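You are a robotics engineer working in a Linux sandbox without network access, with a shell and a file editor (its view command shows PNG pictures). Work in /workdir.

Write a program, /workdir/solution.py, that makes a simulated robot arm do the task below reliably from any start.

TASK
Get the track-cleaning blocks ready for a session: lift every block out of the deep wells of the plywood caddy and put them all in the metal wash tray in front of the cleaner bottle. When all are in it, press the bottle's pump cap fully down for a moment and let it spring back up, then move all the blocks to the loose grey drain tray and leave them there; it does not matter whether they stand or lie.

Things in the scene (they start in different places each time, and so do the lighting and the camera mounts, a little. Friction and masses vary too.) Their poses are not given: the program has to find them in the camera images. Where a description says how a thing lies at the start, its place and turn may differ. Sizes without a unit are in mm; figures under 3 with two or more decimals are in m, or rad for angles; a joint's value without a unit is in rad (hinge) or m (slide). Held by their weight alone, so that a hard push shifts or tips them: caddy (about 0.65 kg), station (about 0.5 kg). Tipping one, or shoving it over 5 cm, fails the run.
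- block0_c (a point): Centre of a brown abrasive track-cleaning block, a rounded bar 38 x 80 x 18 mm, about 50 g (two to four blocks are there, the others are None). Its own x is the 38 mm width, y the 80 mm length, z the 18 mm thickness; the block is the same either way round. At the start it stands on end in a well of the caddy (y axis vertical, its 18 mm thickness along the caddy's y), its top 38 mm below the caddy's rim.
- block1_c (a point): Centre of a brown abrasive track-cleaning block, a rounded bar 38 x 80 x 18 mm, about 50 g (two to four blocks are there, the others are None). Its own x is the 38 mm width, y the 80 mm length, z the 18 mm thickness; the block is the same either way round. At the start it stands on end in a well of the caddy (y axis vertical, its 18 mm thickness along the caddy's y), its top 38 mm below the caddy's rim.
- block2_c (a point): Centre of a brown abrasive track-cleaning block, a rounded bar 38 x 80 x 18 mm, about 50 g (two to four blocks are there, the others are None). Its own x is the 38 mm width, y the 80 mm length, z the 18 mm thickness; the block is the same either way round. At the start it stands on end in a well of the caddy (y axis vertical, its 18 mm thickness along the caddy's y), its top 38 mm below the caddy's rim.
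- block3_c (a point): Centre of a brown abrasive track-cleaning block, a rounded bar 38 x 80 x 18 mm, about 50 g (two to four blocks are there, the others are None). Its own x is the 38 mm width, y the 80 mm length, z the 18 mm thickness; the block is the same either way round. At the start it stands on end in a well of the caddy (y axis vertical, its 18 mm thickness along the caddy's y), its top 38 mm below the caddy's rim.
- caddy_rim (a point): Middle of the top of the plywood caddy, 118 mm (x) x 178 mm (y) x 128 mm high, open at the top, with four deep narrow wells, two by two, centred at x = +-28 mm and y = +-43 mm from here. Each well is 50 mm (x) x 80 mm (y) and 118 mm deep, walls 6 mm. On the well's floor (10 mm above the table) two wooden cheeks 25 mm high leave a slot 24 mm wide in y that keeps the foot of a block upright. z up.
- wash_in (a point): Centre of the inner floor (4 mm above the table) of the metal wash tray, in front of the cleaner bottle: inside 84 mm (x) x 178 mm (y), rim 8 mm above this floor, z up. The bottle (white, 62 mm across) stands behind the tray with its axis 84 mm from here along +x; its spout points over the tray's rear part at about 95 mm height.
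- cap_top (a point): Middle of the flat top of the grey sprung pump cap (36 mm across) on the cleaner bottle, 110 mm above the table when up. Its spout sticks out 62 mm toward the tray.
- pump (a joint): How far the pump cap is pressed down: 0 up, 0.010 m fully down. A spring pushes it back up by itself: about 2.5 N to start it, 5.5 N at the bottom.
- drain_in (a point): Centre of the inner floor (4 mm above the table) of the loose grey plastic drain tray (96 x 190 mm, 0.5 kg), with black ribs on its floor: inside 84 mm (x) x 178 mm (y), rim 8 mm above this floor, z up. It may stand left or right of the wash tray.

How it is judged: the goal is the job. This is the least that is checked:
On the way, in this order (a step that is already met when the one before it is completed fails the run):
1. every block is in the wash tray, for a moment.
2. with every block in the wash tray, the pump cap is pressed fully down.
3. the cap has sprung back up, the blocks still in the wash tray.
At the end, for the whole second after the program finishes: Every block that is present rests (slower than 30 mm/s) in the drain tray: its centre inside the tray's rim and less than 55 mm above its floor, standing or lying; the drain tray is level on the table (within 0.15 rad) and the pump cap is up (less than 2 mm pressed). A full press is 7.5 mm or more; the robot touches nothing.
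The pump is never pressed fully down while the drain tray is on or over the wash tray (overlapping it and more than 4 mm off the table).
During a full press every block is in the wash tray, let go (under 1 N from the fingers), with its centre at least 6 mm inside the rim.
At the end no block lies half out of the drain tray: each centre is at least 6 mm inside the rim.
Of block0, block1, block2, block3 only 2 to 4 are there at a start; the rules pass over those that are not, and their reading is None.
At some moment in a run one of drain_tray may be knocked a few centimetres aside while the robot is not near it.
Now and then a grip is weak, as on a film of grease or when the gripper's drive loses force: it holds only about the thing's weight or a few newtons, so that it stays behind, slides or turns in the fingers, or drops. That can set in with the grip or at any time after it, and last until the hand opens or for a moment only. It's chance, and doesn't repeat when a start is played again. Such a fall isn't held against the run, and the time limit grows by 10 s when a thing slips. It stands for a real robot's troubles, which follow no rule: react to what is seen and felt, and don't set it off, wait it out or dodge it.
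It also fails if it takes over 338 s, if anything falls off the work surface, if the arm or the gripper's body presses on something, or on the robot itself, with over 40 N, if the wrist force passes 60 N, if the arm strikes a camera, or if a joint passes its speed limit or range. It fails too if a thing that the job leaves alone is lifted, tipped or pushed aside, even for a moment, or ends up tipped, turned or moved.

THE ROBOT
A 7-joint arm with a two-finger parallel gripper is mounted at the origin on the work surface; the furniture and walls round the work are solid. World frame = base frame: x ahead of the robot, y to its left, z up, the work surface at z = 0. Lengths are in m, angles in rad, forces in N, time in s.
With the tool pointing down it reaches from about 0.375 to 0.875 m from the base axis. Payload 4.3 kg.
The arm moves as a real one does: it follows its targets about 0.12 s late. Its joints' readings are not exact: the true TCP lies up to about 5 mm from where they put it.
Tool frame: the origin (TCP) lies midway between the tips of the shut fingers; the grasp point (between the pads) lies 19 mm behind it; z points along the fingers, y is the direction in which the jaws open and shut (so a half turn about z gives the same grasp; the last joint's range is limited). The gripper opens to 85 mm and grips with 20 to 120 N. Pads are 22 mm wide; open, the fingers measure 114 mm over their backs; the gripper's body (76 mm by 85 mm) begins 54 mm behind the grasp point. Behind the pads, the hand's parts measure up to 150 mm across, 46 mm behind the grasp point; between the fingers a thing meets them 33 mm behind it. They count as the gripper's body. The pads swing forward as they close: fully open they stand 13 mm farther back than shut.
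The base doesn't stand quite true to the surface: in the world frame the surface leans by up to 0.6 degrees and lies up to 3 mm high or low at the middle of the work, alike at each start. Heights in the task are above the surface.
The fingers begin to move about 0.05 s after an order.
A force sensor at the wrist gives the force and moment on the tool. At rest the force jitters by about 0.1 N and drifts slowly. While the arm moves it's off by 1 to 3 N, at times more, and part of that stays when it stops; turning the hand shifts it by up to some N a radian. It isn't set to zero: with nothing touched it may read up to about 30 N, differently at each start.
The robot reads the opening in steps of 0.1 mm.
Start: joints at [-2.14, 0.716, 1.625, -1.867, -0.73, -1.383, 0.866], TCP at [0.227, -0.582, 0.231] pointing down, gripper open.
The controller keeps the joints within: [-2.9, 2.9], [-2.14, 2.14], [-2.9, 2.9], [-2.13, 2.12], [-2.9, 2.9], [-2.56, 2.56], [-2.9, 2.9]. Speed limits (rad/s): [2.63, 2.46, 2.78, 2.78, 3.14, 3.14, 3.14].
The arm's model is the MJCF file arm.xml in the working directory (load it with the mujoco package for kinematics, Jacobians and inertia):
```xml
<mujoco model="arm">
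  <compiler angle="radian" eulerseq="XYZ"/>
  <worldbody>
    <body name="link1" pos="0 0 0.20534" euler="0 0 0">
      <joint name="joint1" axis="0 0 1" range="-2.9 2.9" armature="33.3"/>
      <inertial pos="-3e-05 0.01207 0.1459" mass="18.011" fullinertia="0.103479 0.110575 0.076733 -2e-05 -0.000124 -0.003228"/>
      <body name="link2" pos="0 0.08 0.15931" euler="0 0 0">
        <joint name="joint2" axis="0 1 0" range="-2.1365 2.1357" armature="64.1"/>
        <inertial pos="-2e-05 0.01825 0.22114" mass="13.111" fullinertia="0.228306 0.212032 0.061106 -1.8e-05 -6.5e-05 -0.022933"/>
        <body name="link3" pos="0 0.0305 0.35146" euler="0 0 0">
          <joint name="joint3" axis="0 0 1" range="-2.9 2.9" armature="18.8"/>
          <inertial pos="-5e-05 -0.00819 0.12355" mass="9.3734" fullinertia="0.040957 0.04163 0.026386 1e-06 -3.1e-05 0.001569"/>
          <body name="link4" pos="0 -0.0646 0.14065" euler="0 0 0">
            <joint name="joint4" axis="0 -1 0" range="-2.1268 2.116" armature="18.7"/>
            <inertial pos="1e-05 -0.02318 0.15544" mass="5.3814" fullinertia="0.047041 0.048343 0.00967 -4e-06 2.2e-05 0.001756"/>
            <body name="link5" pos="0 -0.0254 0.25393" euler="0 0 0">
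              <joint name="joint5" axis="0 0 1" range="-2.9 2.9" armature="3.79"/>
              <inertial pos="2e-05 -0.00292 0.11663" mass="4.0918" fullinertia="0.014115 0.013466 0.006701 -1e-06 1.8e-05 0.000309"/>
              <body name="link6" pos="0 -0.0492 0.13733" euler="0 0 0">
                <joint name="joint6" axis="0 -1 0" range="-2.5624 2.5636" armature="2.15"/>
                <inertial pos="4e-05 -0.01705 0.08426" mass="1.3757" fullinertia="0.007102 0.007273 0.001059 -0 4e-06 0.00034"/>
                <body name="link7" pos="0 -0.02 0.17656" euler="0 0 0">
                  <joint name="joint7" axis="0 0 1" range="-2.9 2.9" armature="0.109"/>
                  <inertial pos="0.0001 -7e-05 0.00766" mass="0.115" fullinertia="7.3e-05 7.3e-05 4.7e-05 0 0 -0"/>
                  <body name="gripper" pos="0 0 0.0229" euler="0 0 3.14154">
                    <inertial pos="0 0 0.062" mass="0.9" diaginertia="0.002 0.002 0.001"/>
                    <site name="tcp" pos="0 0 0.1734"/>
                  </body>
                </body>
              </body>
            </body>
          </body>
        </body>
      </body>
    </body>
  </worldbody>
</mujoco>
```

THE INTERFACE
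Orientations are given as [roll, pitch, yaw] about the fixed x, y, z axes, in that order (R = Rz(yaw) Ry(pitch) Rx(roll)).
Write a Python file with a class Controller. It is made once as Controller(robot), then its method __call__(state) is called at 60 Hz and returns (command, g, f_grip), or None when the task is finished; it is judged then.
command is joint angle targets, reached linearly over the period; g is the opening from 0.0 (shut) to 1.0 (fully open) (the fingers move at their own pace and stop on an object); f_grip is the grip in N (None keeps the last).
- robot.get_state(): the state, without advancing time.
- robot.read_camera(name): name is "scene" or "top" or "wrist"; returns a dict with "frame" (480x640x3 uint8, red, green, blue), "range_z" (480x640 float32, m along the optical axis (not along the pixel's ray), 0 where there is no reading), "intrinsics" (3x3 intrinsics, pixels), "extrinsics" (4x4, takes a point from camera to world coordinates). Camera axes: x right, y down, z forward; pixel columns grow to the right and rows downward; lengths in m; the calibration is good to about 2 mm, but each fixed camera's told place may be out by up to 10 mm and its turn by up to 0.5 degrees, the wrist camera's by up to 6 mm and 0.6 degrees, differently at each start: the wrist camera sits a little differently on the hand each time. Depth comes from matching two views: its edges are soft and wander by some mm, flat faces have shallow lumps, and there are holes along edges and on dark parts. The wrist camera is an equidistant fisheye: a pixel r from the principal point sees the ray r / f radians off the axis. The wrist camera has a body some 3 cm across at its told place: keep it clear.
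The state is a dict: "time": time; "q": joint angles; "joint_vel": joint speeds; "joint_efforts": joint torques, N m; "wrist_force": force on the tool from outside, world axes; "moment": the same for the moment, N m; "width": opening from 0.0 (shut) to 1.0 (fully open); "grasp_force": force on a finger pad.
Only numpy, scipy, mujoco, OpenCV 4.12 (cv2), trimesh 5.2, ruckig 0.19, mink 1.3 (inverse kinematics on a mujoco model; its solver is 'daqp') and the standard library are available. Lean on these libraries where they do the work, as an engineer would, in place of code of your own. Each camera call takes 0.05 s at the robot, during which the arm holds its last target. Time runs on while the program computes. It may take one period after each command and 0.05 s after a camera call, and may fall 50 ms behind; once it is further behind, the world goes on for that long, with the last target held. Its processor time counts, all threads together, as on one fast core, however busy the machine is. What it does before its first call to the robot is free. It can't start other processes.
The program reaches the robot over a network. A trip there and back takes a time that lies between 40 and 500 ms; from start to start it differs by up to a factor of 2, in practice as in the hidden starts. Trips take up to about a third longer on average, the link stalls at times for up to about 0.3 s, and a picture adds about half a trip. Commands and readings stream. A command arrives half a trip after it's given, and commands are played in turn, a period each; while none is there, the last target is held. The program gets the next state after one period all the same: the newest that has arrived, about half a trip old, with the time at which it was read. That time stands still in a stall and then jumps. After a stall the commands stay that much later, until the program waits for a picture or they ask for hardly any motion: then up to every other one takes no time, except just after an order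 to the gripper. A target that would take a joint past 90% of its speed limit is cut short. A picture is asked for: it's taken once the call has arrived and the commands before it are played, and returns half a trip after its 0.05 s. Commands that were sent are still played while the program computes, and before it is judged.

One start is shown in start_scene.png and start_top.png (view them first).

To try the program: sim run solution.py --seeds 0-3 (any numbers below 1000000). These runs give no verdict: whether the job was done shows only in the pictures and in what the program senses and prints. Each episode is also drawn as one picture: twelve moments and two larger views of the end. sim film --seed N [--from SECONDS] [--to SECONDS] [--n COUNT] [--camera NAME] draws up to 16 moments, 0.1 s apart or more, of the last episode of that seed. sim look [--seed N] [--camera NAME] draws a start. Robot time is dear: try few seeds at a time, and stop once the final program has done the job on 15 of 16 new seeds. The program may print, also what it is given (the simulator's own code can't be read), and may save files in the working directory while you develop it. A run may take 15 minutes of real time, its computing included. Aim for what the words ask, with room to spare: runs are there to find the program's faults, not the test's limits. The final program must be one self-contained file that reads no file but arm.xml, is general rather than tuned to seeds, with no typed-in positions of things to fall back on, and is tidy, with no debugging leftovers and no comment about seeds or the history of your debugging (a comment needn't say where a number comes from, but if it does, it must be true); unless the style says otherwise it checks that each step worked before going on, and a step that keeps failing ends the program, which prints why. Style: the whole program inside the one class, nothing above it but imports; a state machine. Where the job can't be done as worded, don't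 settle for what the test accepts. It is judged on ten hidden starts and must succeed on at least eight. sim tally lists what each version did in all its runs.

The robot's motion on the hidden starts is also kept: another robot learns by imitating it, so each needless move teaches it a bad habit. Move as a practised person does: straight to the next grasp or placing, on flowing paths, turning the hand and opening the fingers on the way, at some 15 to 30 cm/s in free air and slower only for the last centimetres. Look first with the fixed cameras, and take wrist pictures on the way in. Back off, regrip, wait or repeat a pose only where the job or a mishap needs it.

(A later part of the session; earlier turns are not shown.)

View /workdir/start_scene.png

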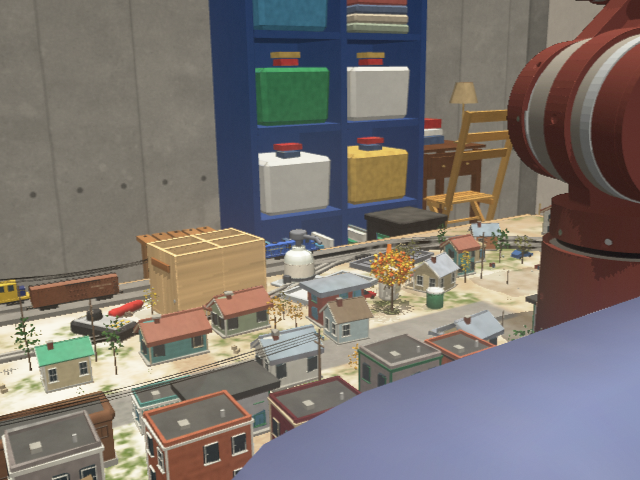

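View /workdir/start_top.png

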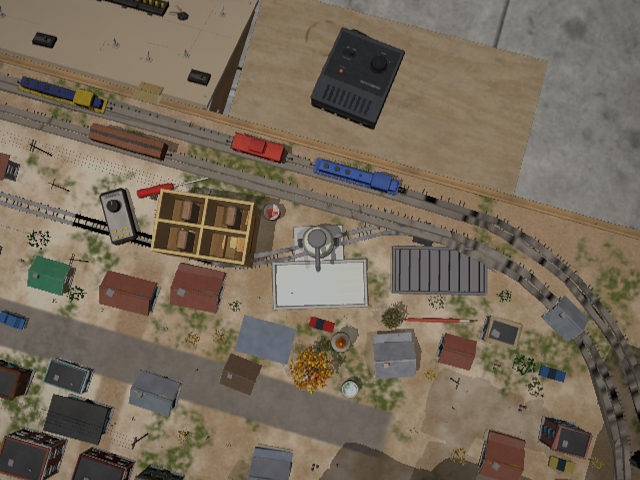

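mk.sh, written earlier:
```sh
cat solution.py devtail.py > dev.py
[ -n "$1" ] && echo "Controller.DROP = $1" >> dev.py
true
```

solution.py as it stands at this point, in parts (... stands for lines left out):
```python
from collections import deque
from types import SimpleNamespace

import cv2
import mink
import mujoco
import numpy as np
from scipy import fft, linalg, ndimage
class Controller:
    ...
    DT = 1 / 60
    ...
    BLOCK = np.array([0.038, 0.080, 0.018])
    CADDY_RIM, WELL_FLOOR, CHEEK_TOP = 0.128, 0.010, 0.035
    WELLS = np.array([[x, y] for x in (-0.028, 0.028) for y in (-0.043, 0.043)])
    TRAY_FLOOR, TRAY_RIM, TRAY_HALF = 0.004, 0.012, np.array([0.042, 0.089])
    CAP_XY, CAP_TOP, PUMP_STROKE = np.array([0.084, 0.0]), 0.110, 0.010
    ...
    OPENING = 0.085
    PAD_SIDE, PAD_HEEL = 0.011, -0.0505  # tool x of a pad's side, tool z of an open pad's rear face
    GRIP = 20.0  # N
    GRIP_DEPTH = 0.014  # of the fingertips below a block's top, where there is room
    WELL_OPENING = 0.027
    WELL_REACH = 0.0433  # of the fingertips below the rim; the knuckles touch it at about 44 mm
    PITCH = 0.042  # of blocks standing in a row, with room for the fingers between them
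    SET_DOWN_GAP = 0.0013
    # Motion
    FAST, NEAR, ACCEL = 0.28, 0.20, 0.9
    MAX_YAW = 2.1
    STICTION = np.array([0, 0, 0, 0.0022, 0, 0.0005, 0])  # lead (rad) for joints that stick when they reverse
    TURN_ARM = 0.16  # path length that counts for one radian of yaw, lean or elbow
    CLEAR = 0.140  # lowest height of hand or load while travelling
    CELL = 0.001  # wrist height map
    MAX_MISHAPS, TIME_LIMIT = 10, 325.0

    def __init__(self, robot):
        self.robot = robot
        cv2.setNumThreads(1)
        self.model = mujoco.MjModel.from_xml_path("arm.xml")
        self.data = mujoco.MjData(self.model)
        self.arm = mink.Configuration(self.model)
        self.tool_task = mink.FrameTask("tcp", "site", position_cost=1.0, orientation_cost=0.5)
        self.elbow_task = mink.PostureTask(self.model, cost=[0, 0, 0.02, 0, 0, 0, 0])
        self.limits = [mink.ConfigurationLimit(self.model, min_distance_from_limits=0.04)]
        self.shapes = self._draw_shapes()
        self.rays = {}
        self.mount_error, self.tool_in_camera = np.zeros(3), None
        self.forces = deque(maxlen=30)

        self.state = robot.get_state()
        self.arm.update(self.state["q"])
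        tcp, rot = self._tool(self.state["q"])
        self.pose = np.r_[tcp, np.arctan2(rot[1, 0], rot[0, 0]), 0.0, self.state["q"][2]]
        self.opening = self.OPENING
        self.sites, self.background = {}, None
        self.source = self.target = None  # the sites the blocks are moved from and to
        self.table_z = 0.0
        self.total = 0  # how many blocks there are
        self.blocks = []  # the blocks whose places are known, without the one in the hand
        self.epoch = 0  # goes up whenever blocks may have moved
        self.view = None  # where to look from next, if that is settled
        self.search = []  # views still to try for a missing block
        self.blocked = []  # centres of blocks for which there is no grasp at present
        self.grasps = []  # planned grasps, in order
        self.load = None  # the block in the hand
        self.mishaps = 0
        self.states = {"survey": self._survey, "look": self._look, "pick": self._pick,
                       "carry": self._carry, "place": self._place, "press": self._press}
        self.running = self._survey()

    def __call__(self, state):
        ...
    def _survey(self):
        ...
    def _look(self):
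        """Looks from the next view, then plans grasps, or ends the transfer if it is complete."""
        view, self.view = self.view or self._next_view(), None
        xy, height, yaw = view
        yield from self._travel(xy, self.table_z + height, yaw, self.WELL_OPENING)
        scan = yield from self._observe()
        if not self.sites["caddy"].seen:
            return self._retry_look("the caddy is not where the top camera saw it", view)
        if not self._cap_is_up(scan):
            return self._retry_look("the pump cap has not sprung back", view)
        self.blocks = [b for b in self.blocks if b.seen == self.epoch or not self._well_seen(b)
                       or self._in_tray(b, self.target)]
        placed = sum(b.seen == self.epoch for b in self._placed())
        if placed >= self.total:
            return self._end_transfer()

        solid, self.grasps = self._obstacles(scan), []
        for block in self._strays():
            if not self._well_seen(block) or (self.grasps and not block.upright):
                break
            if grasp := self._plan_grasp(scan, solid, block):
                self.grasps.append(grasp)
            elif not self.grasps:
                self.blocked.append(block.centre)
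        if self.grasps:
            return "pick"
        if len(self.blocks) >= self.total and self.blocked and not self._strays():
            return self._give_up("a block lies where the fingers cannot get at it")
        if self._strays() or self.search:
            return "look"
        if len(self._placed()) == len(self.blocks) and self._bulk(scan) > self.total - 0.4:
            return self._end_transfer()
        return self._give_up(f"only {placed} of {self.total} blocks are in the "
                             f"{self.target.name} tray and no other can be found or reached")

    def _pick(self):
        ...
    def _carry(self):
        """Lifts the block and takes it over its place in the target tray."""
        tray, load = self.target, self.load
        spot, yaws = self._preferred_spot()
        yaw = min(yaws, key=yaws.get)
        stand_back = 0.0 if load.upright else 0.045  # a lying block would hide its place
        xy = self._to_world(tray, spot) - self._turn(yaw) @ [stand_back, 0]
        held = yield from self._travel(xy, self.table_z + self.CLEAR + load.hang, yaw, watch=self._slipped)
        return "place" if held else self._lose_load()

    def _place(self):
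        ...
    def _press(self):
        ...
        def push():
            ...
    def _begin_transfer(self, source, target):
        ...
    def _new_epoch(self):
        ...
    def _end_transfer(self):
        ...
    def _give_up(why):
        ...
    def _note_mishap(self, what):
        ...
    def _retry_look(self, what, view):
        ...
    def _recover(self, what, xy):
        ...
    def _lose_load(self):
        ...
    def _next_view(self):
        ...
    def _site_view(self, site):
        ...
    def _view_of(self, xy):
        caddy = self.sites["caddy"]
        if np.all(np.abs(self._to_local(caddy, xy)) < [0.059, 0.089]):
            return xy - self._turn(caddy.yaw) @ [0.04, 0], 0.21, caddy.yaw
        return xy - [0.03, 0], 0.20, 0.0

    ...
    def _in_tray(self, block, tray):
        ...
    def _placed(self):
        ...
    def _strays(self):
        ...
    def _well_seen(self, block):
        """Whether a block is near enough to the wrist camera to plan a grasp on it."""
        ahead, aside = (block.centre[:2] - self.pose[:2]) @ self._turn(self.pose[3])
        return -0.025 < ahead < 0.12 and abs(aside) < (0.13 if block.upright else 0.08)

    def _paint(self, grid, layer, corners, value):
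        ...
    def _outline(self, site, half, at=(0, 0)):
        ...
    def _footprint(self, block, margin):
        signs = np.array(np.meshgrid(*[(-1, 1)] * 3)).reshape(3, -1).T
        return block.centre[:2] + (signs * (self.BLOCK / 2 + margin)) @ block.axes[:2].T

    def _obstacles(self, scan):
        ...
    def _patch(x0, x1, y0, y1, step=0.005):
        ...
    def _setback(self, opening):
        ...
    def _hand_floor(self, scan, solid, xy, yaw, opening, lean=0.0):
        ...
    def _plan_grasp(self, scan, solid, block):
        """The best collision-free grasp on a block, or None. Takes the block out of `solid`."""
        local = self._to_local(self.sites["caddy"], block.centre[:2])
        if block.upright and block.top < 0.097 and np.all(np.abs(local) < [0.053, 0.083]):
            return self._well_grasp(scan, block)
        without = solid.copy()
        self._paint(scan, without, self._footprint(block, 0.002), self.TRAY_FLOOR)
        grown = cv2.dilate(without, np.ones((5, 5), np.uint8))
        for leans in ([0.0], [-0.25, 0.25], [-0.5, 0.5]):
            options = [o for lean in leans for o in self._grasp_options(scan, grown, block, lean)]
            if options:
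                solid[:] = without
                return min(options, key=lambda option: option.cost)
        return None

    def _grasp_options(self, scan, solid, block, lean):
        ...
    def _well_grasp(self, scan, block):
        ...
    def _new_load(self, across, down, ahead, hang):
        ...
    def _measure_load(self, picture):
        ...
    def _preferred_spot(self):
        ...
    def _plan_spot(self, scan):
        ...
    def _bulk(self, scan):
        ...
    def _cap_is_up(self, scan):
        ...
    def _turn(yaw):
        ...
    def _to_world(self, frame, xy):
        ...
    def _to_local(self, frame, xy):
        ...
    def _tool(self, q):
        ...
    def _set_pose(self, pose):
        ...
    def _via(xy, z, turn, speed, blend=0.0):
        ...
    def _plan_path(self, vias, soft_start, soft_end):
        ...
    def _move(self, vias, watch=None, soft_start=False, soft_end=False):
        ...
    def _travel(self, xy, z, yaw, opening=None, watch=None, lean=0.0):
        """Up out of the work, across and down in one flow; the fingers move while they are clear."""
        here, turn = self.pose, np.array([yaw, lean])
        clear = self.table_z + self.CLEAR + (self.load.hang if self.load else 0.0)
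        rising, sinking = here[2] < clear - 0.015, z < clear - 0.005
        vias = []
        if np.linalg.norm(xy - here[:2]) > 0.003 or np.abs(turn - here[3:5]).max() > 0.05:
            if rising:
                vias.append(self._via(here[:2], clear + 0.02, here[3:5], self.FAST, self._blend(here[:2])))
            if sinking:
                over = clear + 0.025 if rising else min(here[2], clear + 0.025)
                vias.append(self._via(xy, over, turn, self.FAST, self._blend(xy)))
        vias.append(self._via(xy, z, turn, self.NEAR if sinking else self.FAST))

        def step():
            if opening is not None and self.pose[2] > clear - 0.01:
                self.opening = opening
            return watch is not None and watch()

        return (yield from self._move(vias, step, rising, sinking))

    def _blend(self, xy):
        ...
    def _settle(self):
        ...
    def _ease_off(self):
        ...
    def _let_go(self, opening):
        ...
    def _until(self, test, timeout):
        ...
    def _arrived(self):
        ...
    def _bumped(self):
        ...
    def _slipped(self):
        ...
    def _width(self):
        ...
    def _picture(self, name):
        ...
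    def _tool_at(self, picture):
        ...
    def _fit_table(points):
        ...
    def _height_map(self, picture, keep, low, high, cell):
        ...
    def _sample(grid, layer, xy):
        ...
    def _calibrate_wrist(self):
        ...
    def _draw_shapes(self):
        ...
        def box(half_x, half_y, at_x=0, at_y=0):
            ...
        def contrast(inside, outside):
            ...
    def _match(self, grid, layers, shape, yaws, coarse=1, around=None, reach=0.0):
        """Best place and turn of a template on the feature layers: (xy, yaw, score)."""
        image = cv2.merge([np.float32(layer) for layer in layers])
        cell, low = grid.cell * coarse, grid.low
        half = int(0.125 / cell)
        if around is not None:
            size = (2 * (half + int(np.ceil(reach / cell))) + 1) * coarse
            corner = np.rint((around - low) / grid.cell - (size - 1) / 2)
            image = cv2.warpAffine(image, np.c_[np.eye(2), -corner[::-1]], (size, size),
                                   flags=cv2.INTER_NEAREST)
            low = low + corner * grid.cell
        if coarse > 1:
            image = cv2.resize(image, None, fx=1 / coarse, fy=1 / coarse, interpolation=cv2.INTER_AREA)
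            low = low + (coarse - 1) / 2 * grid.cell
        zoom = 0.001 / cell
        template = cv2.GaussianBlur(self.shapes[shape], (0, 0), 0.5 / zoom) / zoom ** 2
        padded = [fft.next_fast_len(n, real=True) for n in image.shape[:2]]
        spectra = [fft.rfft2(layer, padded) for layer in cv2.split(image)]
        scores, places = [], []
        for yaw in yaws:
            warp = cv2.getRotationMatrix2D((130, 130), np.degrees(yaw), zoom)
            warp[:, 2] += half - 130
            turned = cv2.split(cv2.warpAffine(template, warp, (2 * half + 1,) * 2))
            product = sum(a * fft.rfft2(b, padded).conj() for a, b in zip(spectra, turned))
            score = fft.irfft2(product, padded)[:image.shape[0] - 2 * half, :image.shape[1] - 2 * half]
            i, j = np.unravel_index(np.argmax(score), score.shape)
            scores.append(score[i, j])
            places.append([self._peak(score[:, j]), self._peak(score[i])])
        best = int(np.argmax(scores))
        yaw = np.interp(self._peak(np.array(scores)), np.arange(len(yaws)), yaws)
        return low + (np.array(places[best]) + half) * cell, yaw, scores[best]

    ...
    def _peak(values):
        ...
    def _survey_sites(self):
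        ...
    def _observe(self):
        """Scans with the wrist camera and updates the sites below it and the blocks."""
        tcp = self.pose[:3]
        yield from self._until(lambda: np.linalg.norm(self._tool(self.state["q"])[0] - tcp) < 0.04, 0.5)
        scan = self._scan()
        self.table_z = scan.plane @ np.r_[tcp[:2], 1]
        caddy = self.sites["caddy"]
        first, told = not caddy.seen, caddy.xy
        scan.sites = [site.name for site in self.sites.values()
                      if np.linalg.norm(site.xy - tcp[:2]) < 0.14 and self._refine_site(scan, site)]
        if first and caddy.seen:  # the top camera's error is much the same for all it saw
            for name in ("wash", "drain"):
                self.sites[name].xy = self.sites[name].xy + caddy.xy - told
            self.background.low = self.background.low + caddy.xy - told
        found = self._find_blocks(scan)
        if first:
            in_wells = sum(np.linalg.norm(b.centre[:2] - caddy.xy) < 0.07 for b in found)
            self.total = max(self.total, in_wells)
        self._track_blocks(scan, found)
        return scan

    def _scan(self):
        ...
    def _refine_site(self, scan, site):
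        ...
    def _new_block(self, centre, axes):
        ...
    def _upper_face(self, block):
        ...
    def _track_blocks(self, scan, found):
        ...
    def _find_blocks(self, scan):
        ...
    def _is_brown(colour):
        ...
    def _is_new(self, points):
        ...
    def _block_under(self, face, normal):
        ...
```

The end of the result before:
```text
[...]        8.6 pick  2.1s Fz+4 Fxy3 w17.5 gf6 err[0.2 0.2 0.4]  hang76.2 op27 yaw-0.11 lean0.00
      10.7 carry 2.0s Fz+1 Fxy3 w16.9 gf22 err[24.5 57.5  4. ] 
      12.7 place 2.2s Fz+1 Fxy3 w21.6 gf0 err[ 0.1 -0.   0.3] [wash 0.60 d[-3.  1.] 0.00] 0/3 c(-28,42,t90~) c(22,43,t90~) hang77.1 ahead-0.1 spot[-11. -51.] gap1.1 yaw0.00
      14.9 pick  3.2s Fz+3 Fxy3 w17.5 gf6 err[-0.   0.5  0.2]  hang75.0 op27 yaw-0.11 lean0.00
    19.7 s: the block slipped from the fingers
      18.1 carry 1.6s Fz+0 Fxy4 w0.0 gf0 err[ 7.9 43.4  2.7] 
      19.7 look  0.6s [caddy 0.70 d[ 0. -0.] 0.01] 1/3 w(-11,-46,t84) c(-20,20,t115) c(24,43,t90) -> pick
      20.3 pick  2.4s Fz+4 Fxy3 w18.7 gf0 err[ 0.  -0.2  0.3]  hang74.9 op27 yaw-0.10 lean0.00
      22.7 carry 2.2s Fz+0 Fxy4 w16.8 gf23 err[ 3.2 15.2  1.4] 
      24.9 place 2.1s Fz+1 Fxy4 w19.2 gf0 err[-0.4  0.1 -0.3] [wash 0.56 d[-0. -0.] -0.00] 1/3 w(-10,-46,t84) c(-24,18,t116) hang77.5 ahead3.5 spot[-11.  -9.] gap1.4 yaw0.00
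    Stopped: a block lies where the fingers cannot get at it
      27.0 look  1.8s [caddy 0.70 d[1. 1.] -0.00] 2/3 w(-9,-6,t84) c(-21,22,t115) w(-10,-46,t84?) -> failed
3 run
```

```bash
cd /workdir; python rp.py 28304 19.7; cp a.png b.png; python rp.py 22603 35.2;cp a.png c.png; python rp.py 47270 28.8; python -c "
import cv2,numpy as np
cv2.imwrite('a.png',np.hstack([cv2.imread(f)[:948,:640] for f in('b.png','c.png','a.png')]))"
```

View /workdir/a.png

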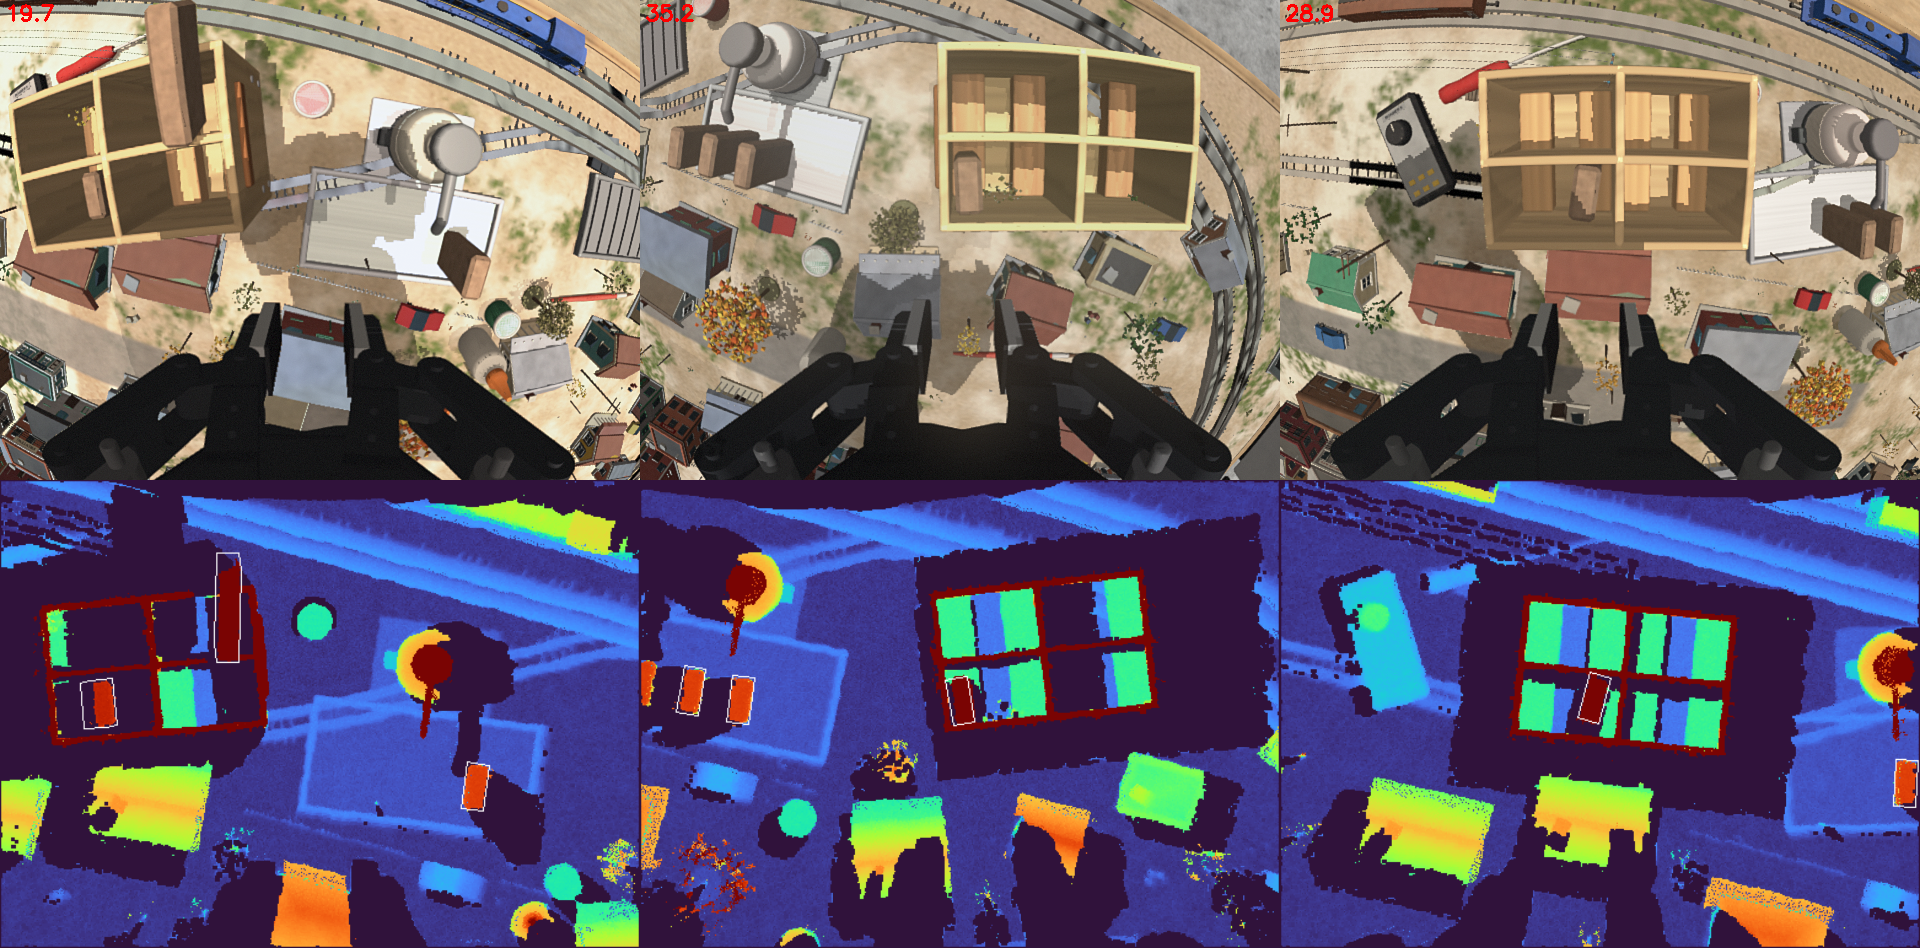

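```bash
cd /workdir; python - <<'E'
s=open('solution.py').read()
def rep(a,b):
    global s
    assert s.count(a)==1,a
    s=s.replace(a,b)
rep("        self.table_z = 0.0\n","        self.table_z = 0.0\n        self.clear_z = self.CLEAR  # lowest z of hand or load while travelling\n")
rep("CLEAR = 0.140  # lowest height of hand or load while travelling","CLEAR = 0.140  # travelling height that clears the caddy and the bottle")
rep("self._travel(xy, self.table_z + height, yaw, self.WELL_OPENING)","self._travel(xy, max(self.table_z + height, self.clear_z + 0.025), yaw,\n                                self.WELL_OPENING)")
rep("self.table_z + self.CLEAR + load.hang","self.clear_z + load.hang")
rep("clear = self.table_z + self.CLEAR + (","clear = self.clear_z + (")
rep("        self._track_blocks(scan, found)\n","        self._track_blocks(scan, found)\n        self.clear_z = self.table_z + max([self.CLEAR] + [block.top + 0.025 for block in self.blocks])\n")
rep('''        grown = cv2.dilate(without, np.ones((5, 5), np.uint8))
        for leans in ([0.0], [-0.25, 0.25], [-0.5, 0.5]):
''','''        for margin, leans in product((2, 0), ([0.0], [-0.25, 0.25], [-0.5, 0.5])):
            grown = cv2.dilate(without, np.ones((2 * margin + 1,) * 2, np.uint8))
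''')
rep("from types import","from itertools import product\nfrom types import")
rep("signs = np.array(np.meshgrid(*[(-1, 1)] * 3)).reshape(3, -1).T","signs = np.array(list(product((-1, 1), repeat=3)))")
rep("            product = sum(","            summed = sum(")
rep("fft.irfft2(product,","fft.irfft2(summed,")
rep("[0.04, 0], 0.21, caddy.yaw","[0.04, 0], 0.22, caddy.yaw")
rep("return xy - [0.03, 0], 0.20, 0.0","return xy - [0.03, 0], 0.21, 0.0")
rep("abs(aside) < (0.13 if block.upright else 0.08)","abs(aside) < (0.13 if block.upright else 0.07)")
open('solution.py','w').write(s)
E
sh mk.sh "[(2,72),(5,165)]"; sim run dev.py --seeds 8-11 | grep -v drawn | grep -vE "carry .*gf2[0-9]" | cut -c1-200
```

```text
seed 8: ran (71.71 s, 0.06 s of it while the program computed)
  peaks (forces smoothed over 0.04 s; joint_speed as a share of its limit): {'wrist_N': 21.45, 'joint_speed': 0.56}
  printed:
    id 28304
       0.0 look  4.1s [caddy 0.72 d[-3.  3.] -0.01] 0/3 c(-30,43,t90) c(-33,-42,t90) c(23,-43,t90) -> pick
       4.1 pick  2.0s Fz+4 Fxy3 w17.5 gf6 err[-0.1 -0.1  0.2]  hang75.0 op27 yaw0.13 lean0.00
       8.1 place 1.9s Fz+1 Fxy4 w21.7 gf0 err[0.  0.1 0.3] [wash 0.60 d[-1. -0.] -0.03] 0/3 c(28,-43,t90) c(-30,43,t90~) hang75.2 ahead0.6 spot[-11. -51.] gap1.8 yaw0.00
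      10.0 pick  3.1s Fz+3 Fxy4 w17.5 gf6 err[-0.1 -0.   0.2]  hang74.9 op27 yaw0.13 lean0.00
    14.9 s: the block slipped from the fingers
      13.1 carry 1.8s Fz+3 Fxy3 w0.1 gf0 err[22.9 38.3  4.3] 
      14.9 look  0.5s [wash 0.58 d[-1. -1.] 0.01] 1/3 w(-10,-50,t84) c(-27,43,t90) w(124,16,t81) -> look
      15.4 look  1.0s [wash 0.44 d[0. 1.] -0.00] 1/3 w(125,16,t80) w(-10,-51,t84~) c(-27,43,t90~) -> pick
      16.5 pick  2.0s Fz+4 Fxy4 w39.7 gf0 err[-0.3 -0.  -0. ]  hang71.4 op48 yaw0.38 lean0.25
      20.5 place 2.2s Fz+2 Fxy5 w40.6 gf0 err[ 0.3 -0.   0.3] [wash 0.41 d[ 1. -1.] -0.00] 1/3 w(-11,-51,t84~) c(-27,43,t90~) hang67.6 ahead-1.4 spot[-11.  31.] gap1.2 yaw1.57
      22.6 look  1.9s [caddy 0.72 d[-2. -0.] -0.01] 2/3 w(-16,39,t22 L) c(-27,43,t90) w(-11,-51,t84?) -> pick
      24.6 pick  1.9s Fz+3 Fxy4 w18.7 gf0 err[0.1 0.2 0.3]  hang74.8 op27 yaw0.12 lean0.00
      28.6 place 2.0s Fz+2 Fxy2 w21.7 gf0 err[-0.   0.1  0.3] [wash 0.51 d[-1.  0.] 0.00] 2/3 w(-10,-51,t84) w(-13,41,t22 L) hang74.7 ahead-0.5 spot[-11. -13.] gap1.9 yaw0.00
    31.4 s: all 3 blocks are in the wash tray
      30.6 look  0.8s [wash 0.50 d[0. 0.] -0.00] 3/3 w(-13,40,t22 L) w(-9,-50,t84) w(-9,-12,t84) -> press
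      31.4 press 2.3s Fz+5 Fxy4 w0.0 gf3 err[ 0.1 -0.1  0.8] 
      33.7 look  1.2s [wash 0.50 d[-0.  1.] 0.00] 0/3 w(-10,-51,t84) w(-13,42,t22 L) w(-10,-13,t84) -> pick
      34.9 pick  2.6s Fz+3 Fxy5 w38.5 gf0 err[0.6 0.3 0.3]  hang64.8 op48 yaw1.44 lean0.00
    41.0 s: the block slipped from the fingers
      39.6 place 1.4s Fz+1 Fxy4 w45.9 gf0 err[-1.6 -6.4 55.7] [drain 0.48 d[25. 39.] -0.00] 0/3 w(-13,42,t22 L~) w(-10,-13,t84~) hang44.9 ahead-62.4 spot[ -0. -51.] gap1.3 yaw1.57 hang47.9 ahead-62.4
      41.0 look  1.3s [drain 0.48 d[-3. -1.] -0.00] 0/3 w(-8,-13,t84) w(-13,42,t22 L?) -> look
      42.3 look  1.5s [wash 0.57 d[-0. -1.] -0.00] 0/3 d(-120,43,t28 L) w(-13,39,t22 L) w(-10,-13,t84) -> pick
      43.8 pick  2.0s Fz+4 Fxy4 w18.4 gf0 err[ 0.3 -0.5  0.4]  hang65.9 op28 yaw-0.14 lean0.00
      48.0 place 2.2s Fz+2 Fxy5 w22.0 gf0 err[0.2 0.2 0.2] [drain 0.41 d[1. 0.] 0.00] 0/3 d(-118,46,t28 L) w(-13,39,t22 L~) hang66.1 ahead-1.7 spot[ -0. -51.] gap1.4 yaw0.00
      50.1 look  1.5s 1/3 d(-122,46,t28 L) d(-2,-51,t84) w(-13,39,t22 L~) -> pick
      51.6 pick  2.8s Fz+4 Fxy4 w40.0 gf0 err[-0.1  0.2  0.1]  hang6.3 op50 yaw-0.50 lean0.00
      56.3 place 2.2s Fz+1 Fxy2 w40.6 gf0 err[-0.2 -0.5  0.3] [drain 0.49 d[-1.  1.] 0.00] 1/3 d(1,-50,t84) w(-13,39,t22 L~) hang5.3 ahead-19.7 spot[ 0. 44.] gap2.7 yaw-1.57
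      58.5 look  2.5s [wash 0.61 d[-0. -0.] 0.00] 2/3 w(-13,41,t22 L) d(0,44,t22 L~) d(1,-50,t84?) -> pick
      61.0 pick  3.0s Fz+3 Fxy4 w39.3 gf0 err[0.4 0.3 0.3]  hang3.9 op44 yaw1.28 lean0.00
      66.3 place 2.0s Fz+3 Fxy4 w40.6 gf0 err[-0.1  0.4  0.1] [drain 0.36 d[2. 0.] -0.00] 2/3 d(-2,44,t22 L) d(-1,-51,t84?) hang11.7 ahead-24.8 spot[-0. 44.] gap20.7 yaw1.57
    70.2 s: all 3 blocks are in the drain tray
      68.4 look  1.9s [drain 0.37 d[-1. -1.] -0.00] 3/3 d(2,-50,t84) d(2,43,t40 L) d(-1,45,t22 L~) -> done
seed 9: stopped at 39.83 s: the force at the wrist passed 60 N (39.83 s, 0.06 s of it while the program computed)
  peaks (forces smoothed over 0.04 s; joint_speed as a share of its limit): {'wrist_N': 66.8, 'joint_speed': 0.38}
  printed:
    id 22603
       0.0 look  2.8s [caddy 0.67 d[-11.  -3.] -0.01] 0/4 c(-30,42,t90) c(-30,-41,t90) c(36,43,t90) c(25,-41,t90) -> pick
       2.8 pick  2.0s Fz+1 Fxy4 w19.9 gf0 err[0.3 0.2 0.3]  hang74.9 op27 yaw0.11 lean0.00
       7.0 place 1.9s Fz+1 Fxy4 w21.7 gf0 err[-0.1  0.2  0.2] [wash 0.62 d[-3. -2.] -0.02] 0/4 c(-30,42,t90~) c(-30,-41,t90~) c(25,-41,t90~) hang76.2 ahead-2.4 spot[-11.  68.] gap1.1 yaw0.00
       8.9 pick  3.0s Fz+3 Fxy3 w17.5 gf6 err[ 0.2 -0.2  0.3]  hang75.2 op27 yaw0.11 lean0.00
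    13.8 s: the block slipped from the fingers
      12.0 carry 1.9s Fz+2 Fxy4 w0.9 gf0 err[  0.  -68.9   7. ] 
      13.8 look  0.7s [wash 0.53 d[0. 1.] 0.01] 2/4 w(4,-57,t31 L) w(-10,67,t84) c(25,-41,t90~) c(-30,-41,t90?) -> look
      14.5 look  1.6s [caddy 0.69 d[-0. -0.] -0.00] 2/4 w(11,-65,t28 L) c(-23,-41,t90) c(26,-42,t90) w(-10,67,t84~) -> pick
      16.1 pick  1.9s Fz+3 Fxy3 w18.7 gf0 err[0.3 0.4 0.3]  hang75.5 op27 yaw0.11 lean0.00
      20.4 place 2.1s Fz+1 Fxy4 w22.8 gf0 err[-0.   0.1  0.2] [wash 0.47 d[-0. -1.] -0.01] 2/4 w(4,-56,t31 L) w(-9,68,t84) c(26,-42,t90~) hang76.5 ahead-2.7 spot[-11.  26.] gap1.3 yaw0.00
      22.4 pick  3.2s Fz+3 Fxy3 w18.7 gf0 err[-0.3 -0.3  0.1]  hang75.0 op27 yaw0.11 lean0.00
      27.8 place 2.1s Fz+2 Fxy4 w21.7 gf0 err[-0.1  0.7  0.2] [wash 0.43 d[-0.  0.] 0.00] 3/4 w(4,-56,t31 L) w(-9,25,t84) w(-9,68,t84) hang76.2 ahead-0.0 spot[-21.   0.] gap9.4 yaw0.00
    30.7 s: all 4 blocks are in the wash tray
      29.9 look  0.8s [wash 0.43 d[-0. -0.] 0.00] 4/4 w(4,-56,t31 L) w(-18,5,t84) w(-9,25,t84) w(-9,68,t84) -> press
      30.7 press 2.6s Fz+4 Fxy4 w0.0 gf3 err[ 0.4 -0.4  0.4] 
      33.3 look  1.2s [wash 0.43 d[-1. -0.] -0.00] 0/4 w(4,-55,t31 L) w(-9,69,t84) w(-18,5,t84~) w(-9,26,t84~) -> pick
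      34.5 pick  1.9s Fz+3 Fxy3 w18.4 gf0 err[0.2 0.2 0.2]  hang65.9 op28 yaw-0.23 lean0.00
seed 10: ran (65.17 s, 0.07 s of it while the program computed)
  peaks (forces smoothed over 0.04 s; joint_speed as a share of its limit): {'wrist_N': 13.11, 'joint_speed': 0.56}
  printed:
    id 47270
       0.0 look  4.1s [caddy 0.69 d[-2. -4.] 0.00] 0/3 c(-29,42,t90) c(23,-42,t90) c(24,43,t90) -> pick
       4.1 pick  2.4s Fz+3 Fxy5 w18.7 gf0 err[0.1 0.2 0.2]  hang75.1 op27 yaw-0.11 lean0.00
       8.5 place 2.0s Fz+3 Fxy3 w22.9 gf0 err[-0.1  0.1  0.2] [wash 0.60 d[-3.  1.] 0.00] 0/3 c(-29,42,t90~) c(24,43,t90~) hang75.4 ahead-0.4 spot[-11. -51.] gap1.1 yaw0.00
      10.5 pick  3.4s Fz+3 Fxy3 w17.5 gf6 err[0.1 0.  0.2]  hang75.1 op27 yaw-0.11 lean0.00
    15.7 s: the block slipped from the fingers
      13.9 carry 1.8s Fz+0 Fxy3 w0.0 gf0 err[ 8.  43.8  2.9] 
      15.7 look  0.6s [wash 0.43 d[-0. -1.] -0.00] 2/3 w(-18,58,t51 L) w(-9,-49,t84) c(23,42,t90) -> look
      16.3 look  1.3s [caddy 0.69 d[-1.  1.] -0.01] 2/3 w(-17,58,t51 L) c(23,44,t90) w(-9,-49,t84~) -> pick
      17.6 pick  2.0s Fz+3 Fxy4 w17.5 gf7 err[0.1 0.3 0.4]  hang75.0 op27 yaw-0.11 lean0.00
      21.8 place 1.9s Fz+3 Fxy2 w21.7 gf0 err[ 0.  -0.1  0.3] [wash 0.43 d[-0.  1.] 0.00] 2/3 w(-18,58,t51 L) w(-10,-50,t84) hang75.7 ahead1.3 spot[-11.  -9.] gap1.4 yaw0.00
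    24.6 s: all 3 blocks are in the wash tray
      23.8 look  0.8s [wash 0.45 d[ 0. -0.] 0.00] 3/3 w(-18,58,t51 L) w(-10,-10,t84) w(-10,-50,t84) -> press
      24.6 press 2.6s Fz+4 Fxy4 w0.0 gf3 err[ 0.3 -0.2  0.6] 
      27.1 look  1.3s [wash 0.45 d[-0.  0.] -0.00] 0/3 w(-19,57,t51 L) w(-10,-11,t84) w(-10,-51,t84) -> pick
      28.4 pick  2.1s Fz+2 Fxy4 w19.7 gf0 err[0.4 0.2 0.2]  hang65.9 op28 yaw0.02 lean0.00
      32.9 place 2.1s Fz+5 Fxy4 w20.8 gf0 err[0.2 0.  0.3] [drain 0.44 d[3. 3.] 0.02] 0/3 w(-19,57,t51 L~) w(-10,-11,t84~) hang66.5 ahead-1.0 spot[ -0. -51.] gap0.7 yaw0.00
      35.0 pick  3.4s Fz+3 Fxy3 w18.4 gf0 err[0.3 0.  0.4]  hang65.9 op28 yaw0.04 lean0.00
    41.9 s: the block slipped from the fingers
      40.7 place 1.2s Fz+1 Fxy3 w25.9 gf0 err[-2.1  1.  30.2] [drain 0.42 d[-1. -0.] -0.01] 1/3 d(2,-51,t84) w(-19,57,t51 L?) hang66.9 ahead-1.7 spot[-0. -9.] gap1.2 yaw0.00 hang69.9 ahead-1.7
      41.9 look  1.0s [drain 0.44 d[1. 0.] 0.01] 1/3 d(-6,-17,t40 L) d(2,-93,t40 L) w(-19,57,t51 L?) -> look
      42.8 look  2.0s [wash 0.55 d[-0. -1.] 0.00] 1/3 w(-18,58,t51 L) d(-6,-17,t40 L~) d(2,-93,t40 L~) -> pick
      44.8 pick  2.8s Fz+2 Fxy4 w19.2 gf0 err[ 0.3 -0.3  0.3]  hang28.8 op29 yaw1.24 lean0.00
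      50.1 place 2.5s Fz+4 Fxy4 w20.8 gf0 err[ 0.3 -0.1  0.3] [drain 0.46 d[-1. -2.] 0.00] 1/3 d(-5,-15,t40 L~) d(3,-91,t40 L~) hang27.4 ahead1.7 spot[-5. 68.] gap10.9 yaw1.57
      52.7 look  2.1s [drain 0.41 d[1. 2.] -0.00] 2/3 d(-8,63,t52 L) d(-6,-16,t40 L) d(2,-93,t40 L) -> pick
      54.8 pick  2.9s Fz+2 Fxy3 w39.7 gf0 err[0.2 0.5 0. ]  hang12.1 op48 yaw-1.33 lean0.00
      59.4 place 2.3s Fz+1 Fxy4 w39.7 gf0 err[-0.1 -0.5  0.4] [drain 0.50 d[ 0. -2.] -0.00] 2/3 d(-8,56,t51 L) d(-7,-19,t22 L) hang10.6 ahead5.7 spot[  0. -20.] gap20.6 yaw-1.57
    63.6 s: all 3 blocks are in the drain tray
      61.7 look  1.9s [drain 0.44 d[-1.  1.] 0.00] 3/3 d(-7,66,t52 L) d(2,-18,t40 L) d(-7,-21,t22 L~) -> done
seed 11: ran (81.29 s, 0.07 s of it while the program computed)
  peaks (forces smoothed over 0.04 s; joint_speed as a share of its limit): {'wrist_N': 13.0, 'joint_speed': 0.57}
  printed:
    id 70021
       0.0 look  4.1s [caddy 0.72 d[10. -3.] -0.01] 0/4 c(-31,-43,t90) c(-30,43,t90) c(28,-42,t90) c(27,42,t90) -> pick
       4.1 pick  2.1s Fz+4 Fxy3 w17.5 gf6 err[-0.1 -0.1  0.2]  hang74.7 op27 yaw-0.14 lean0.00
       8.4 place 2.0s Fz+2 Fxy4 w20.5 gf0 err[0.  0.5 0.2] [wash 0.65 d[-2.  3.] -0.02] 0/4 c(-30,43,t90~) c(28,-42,t90~) c(27,42,t90~) hang75.1 ahead-0.2 spot[-11. -68.] gap1.9 yaw0.00
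      10.4 pick  3.1s Fz+2 Fxy3 w18.7 gf0 err[ 0.1 -0.1  0.3]  hang74.9 op27 yaw-0.14 lean0.00
    15.4 s: the block slipped from the fingers
      13.5 carry 1.9s Fz+1 Fxy4 w0.0 gf0 err[20.  47.   4.4] 
      15.4 look  0.6s [wash 0.63 d[-0. -1.] 0.00] 1/4 w(-10,-67,t84) w(73,82,t41 L) c(27,42,t90~) c(-30,43,t90?) -> look
      15.9 look  1.8s [caddy 0.70 d[-1.  0.] 0.00] 1/4 c(-27,43,t90) w(68,74,t42 L) c(28,42,t90) w(-10,-67,t84~) -> pick
      17.7 pick  1.9s Fz+1 Fxy3 w17.5 gf7 err[ 0.5 -0.9  0.6]  hang74.7 op27 yaw-0.14 lean0.00
      21.9 place 2.1s Fz+1 Fxy2 w22.9 gf0 err[-0.  -0.1  0.3] [wash 0.60 d[0. 0.] 0.00] 1/4 w(-10,-67,t84) w(73,81,t41 L) c(28,42,t90~) hang75.5 ahead-1.9 spot[-11. -26.] gap1.6 yaw0.00
      24.0 pick  3.2s Fz+4 Fxy4 w17.5 gf6 err[-0.2  0.3  0.1]  hang75.2 op27 yaw-0.14 lean0.00
      29.4 place 2.0s Fz+4 Fxy3 w20.5 gf0 err[0.1 0.5 0.2] [wash 0.55 d[-0. -0.] -0.00] 2/4 w(-10,-24,t84) w(-10,-67,t84) w(73,82,t41 L) hang75.4 ahead0.5 spot[-11.  16.] gap1.4 yaw0.00
      31.4 look  1.1s [wash 0.50 d[-1. -0.] -0.00] 3/4 w(-9,17,t84) w(-9,-67,t84) w(-8,-24,t84) w(74,83,t41 L) -> pick
      32.5 pick  2.9s Fz+3 Fxy4 w18.4 gf1 err[ 0.  -0.1  0.1]  hang23.9 op28 yaw1.23 lean0.00
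    36.1 s: the block slipped from the fingers
      35.4 carry 0.8s Fz+1 Fxy3 w0.0 gf0 err[ -2.4  -0.  -47.6] 
      36.1 look  1.2s [wash 0.48 d[-0.  0.] 0.00] 3/4 w(-9,17,t84) w(-9,-24,t84) w(-10,-67,t84) w(73,89,t41 L) -> pick
      37.3 pick  2.9s Fz+1 Fxy4 w20.9 gf0 err[-0.2 -0.3  0.1]  hang23.9 op28 yaw1.24 lean0.00
      41.8 place 2.1s Fz+2 Fxy5 w22.0 gf0 err[0.1 0.6 0.2] [wash 0.56 d[1. 1.] 0.02] 3/4 w(-10,16,t84~) w(-10,-25,t84~) w(-12,-68,t84~) hang26.4 ahead-0.6 spot[-11.  68.] gap10.5 yaw1.57
    45.8 s: all 4 blocks are in the wash tray
      43.9 look  1.9s [wash 0.48 d[-2. -1.] -0.00] 4/4 w(-9,17,t84) w(-9,-24,t84) w(-9,67,t52 L) w(-10,-67,t84) -> press
      45.8 press 2.7s Fz+7 Fxy3 w0.0 gf4 err[ 0.3 -0.3  0.4] 
      48.5 look  1.2s [wash 0.50 d[-1.  0.] 0.01] 0/4 w(-8,16,t84) w(-9,-25,t84) w(-9,72,t53 L) w(-10,-67,t84) -> pick
      49.7 pick  2.0s Fz+3 Fxy4 w18.4 gf0 err[ 0.1 -0.1  0.2]  hang65.9 op28 yaw0.11 lean0.00
      53.6 place 2.3s Fz+3 Fxy3 w22.1 gf0 err[-0.  -0.2  0.3] [drain 0.67 d[-15.  36.] -0.00] 0/4 w(-8,16,t84~) w(-9,-25,t84~) w(-9,72,t53 L~) hang66.8 ahead-1.4 spot[  0. -68.] gap1.7 yaw0.00
      55.9 pick  2.9s Fz+2 Fxy3 w18.4 gf0 err[ 0.1 -0.   0.3]  hang65.9 op28 yaw0.05 lean0.00
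      60.6 place 2.0s Fz+2 Fxy3 w22.0 gf0 err[0.3 0.3 0.3] [drain 0.63 d[-0. -1.] 0.00] 1/4 d(1,-67,t84) w(-9,16,t84) w(-9,72,t53 L?) hang66.6 ahead-1.9 spot[ -0. -26.] gap1.5 yaw0.00
      62.6 pick  3.1s Fz+3 Fxy4 w19.7 gf0 err[ 0.2 -0.2  0.3]  hang65.9 op28 yaw0.08 lean0.00
      67.5 place 2.0s Fz+5 Fxy3 w22.0 gf0 err[0.1 0.1 0.2] [drain 0.56 d[-0. -0.] -0.00] 2/4 d(2,-67,t84) d(1,-25,t84) w(-9,72,t53 L~) hang66.3 ahead-2.8 spot[-0. 16.] gap1.1 yaw0.00
      69.5 look  1.8s [wash 0.66 d[-1. -1.] -0.00] 3/4 w(-10,68,t52 L) d(-2,17,t84) d(2,-67,t84?) d(1,-25,t84?) -> pick
      71.2 pick  2.9s Fz+2 Fxy3 w19.9 gf0 err[ 0.2 -0.2  0.3]  hang29.4 op28 yaw-1.52 lean0.00
      75.9 place 2.1s Fz+5 Fxy4 w21.8 gf0 err[0.1 0.  0.3] [wash 0.26 d[0. 5.] -0.00] [drain 0.62 d[-1.  2.] 0.00] 3/4 d(1,-68,t84) d(1,-26,t84) d(1,16,t84) hang33.0 ahead-1.9 spot[-0. 68.] gap10.7 ya
    79.8 s: all 4 blocks are in the drain tray
      77.9 look  1.8s [drain 0.54 d[ 1. -2.] 0.00] 4/4 d(1,-67,t84) d(2,-25,t84) d(1,16,t84) d(0,65,t52 L) -> done
4 run
```

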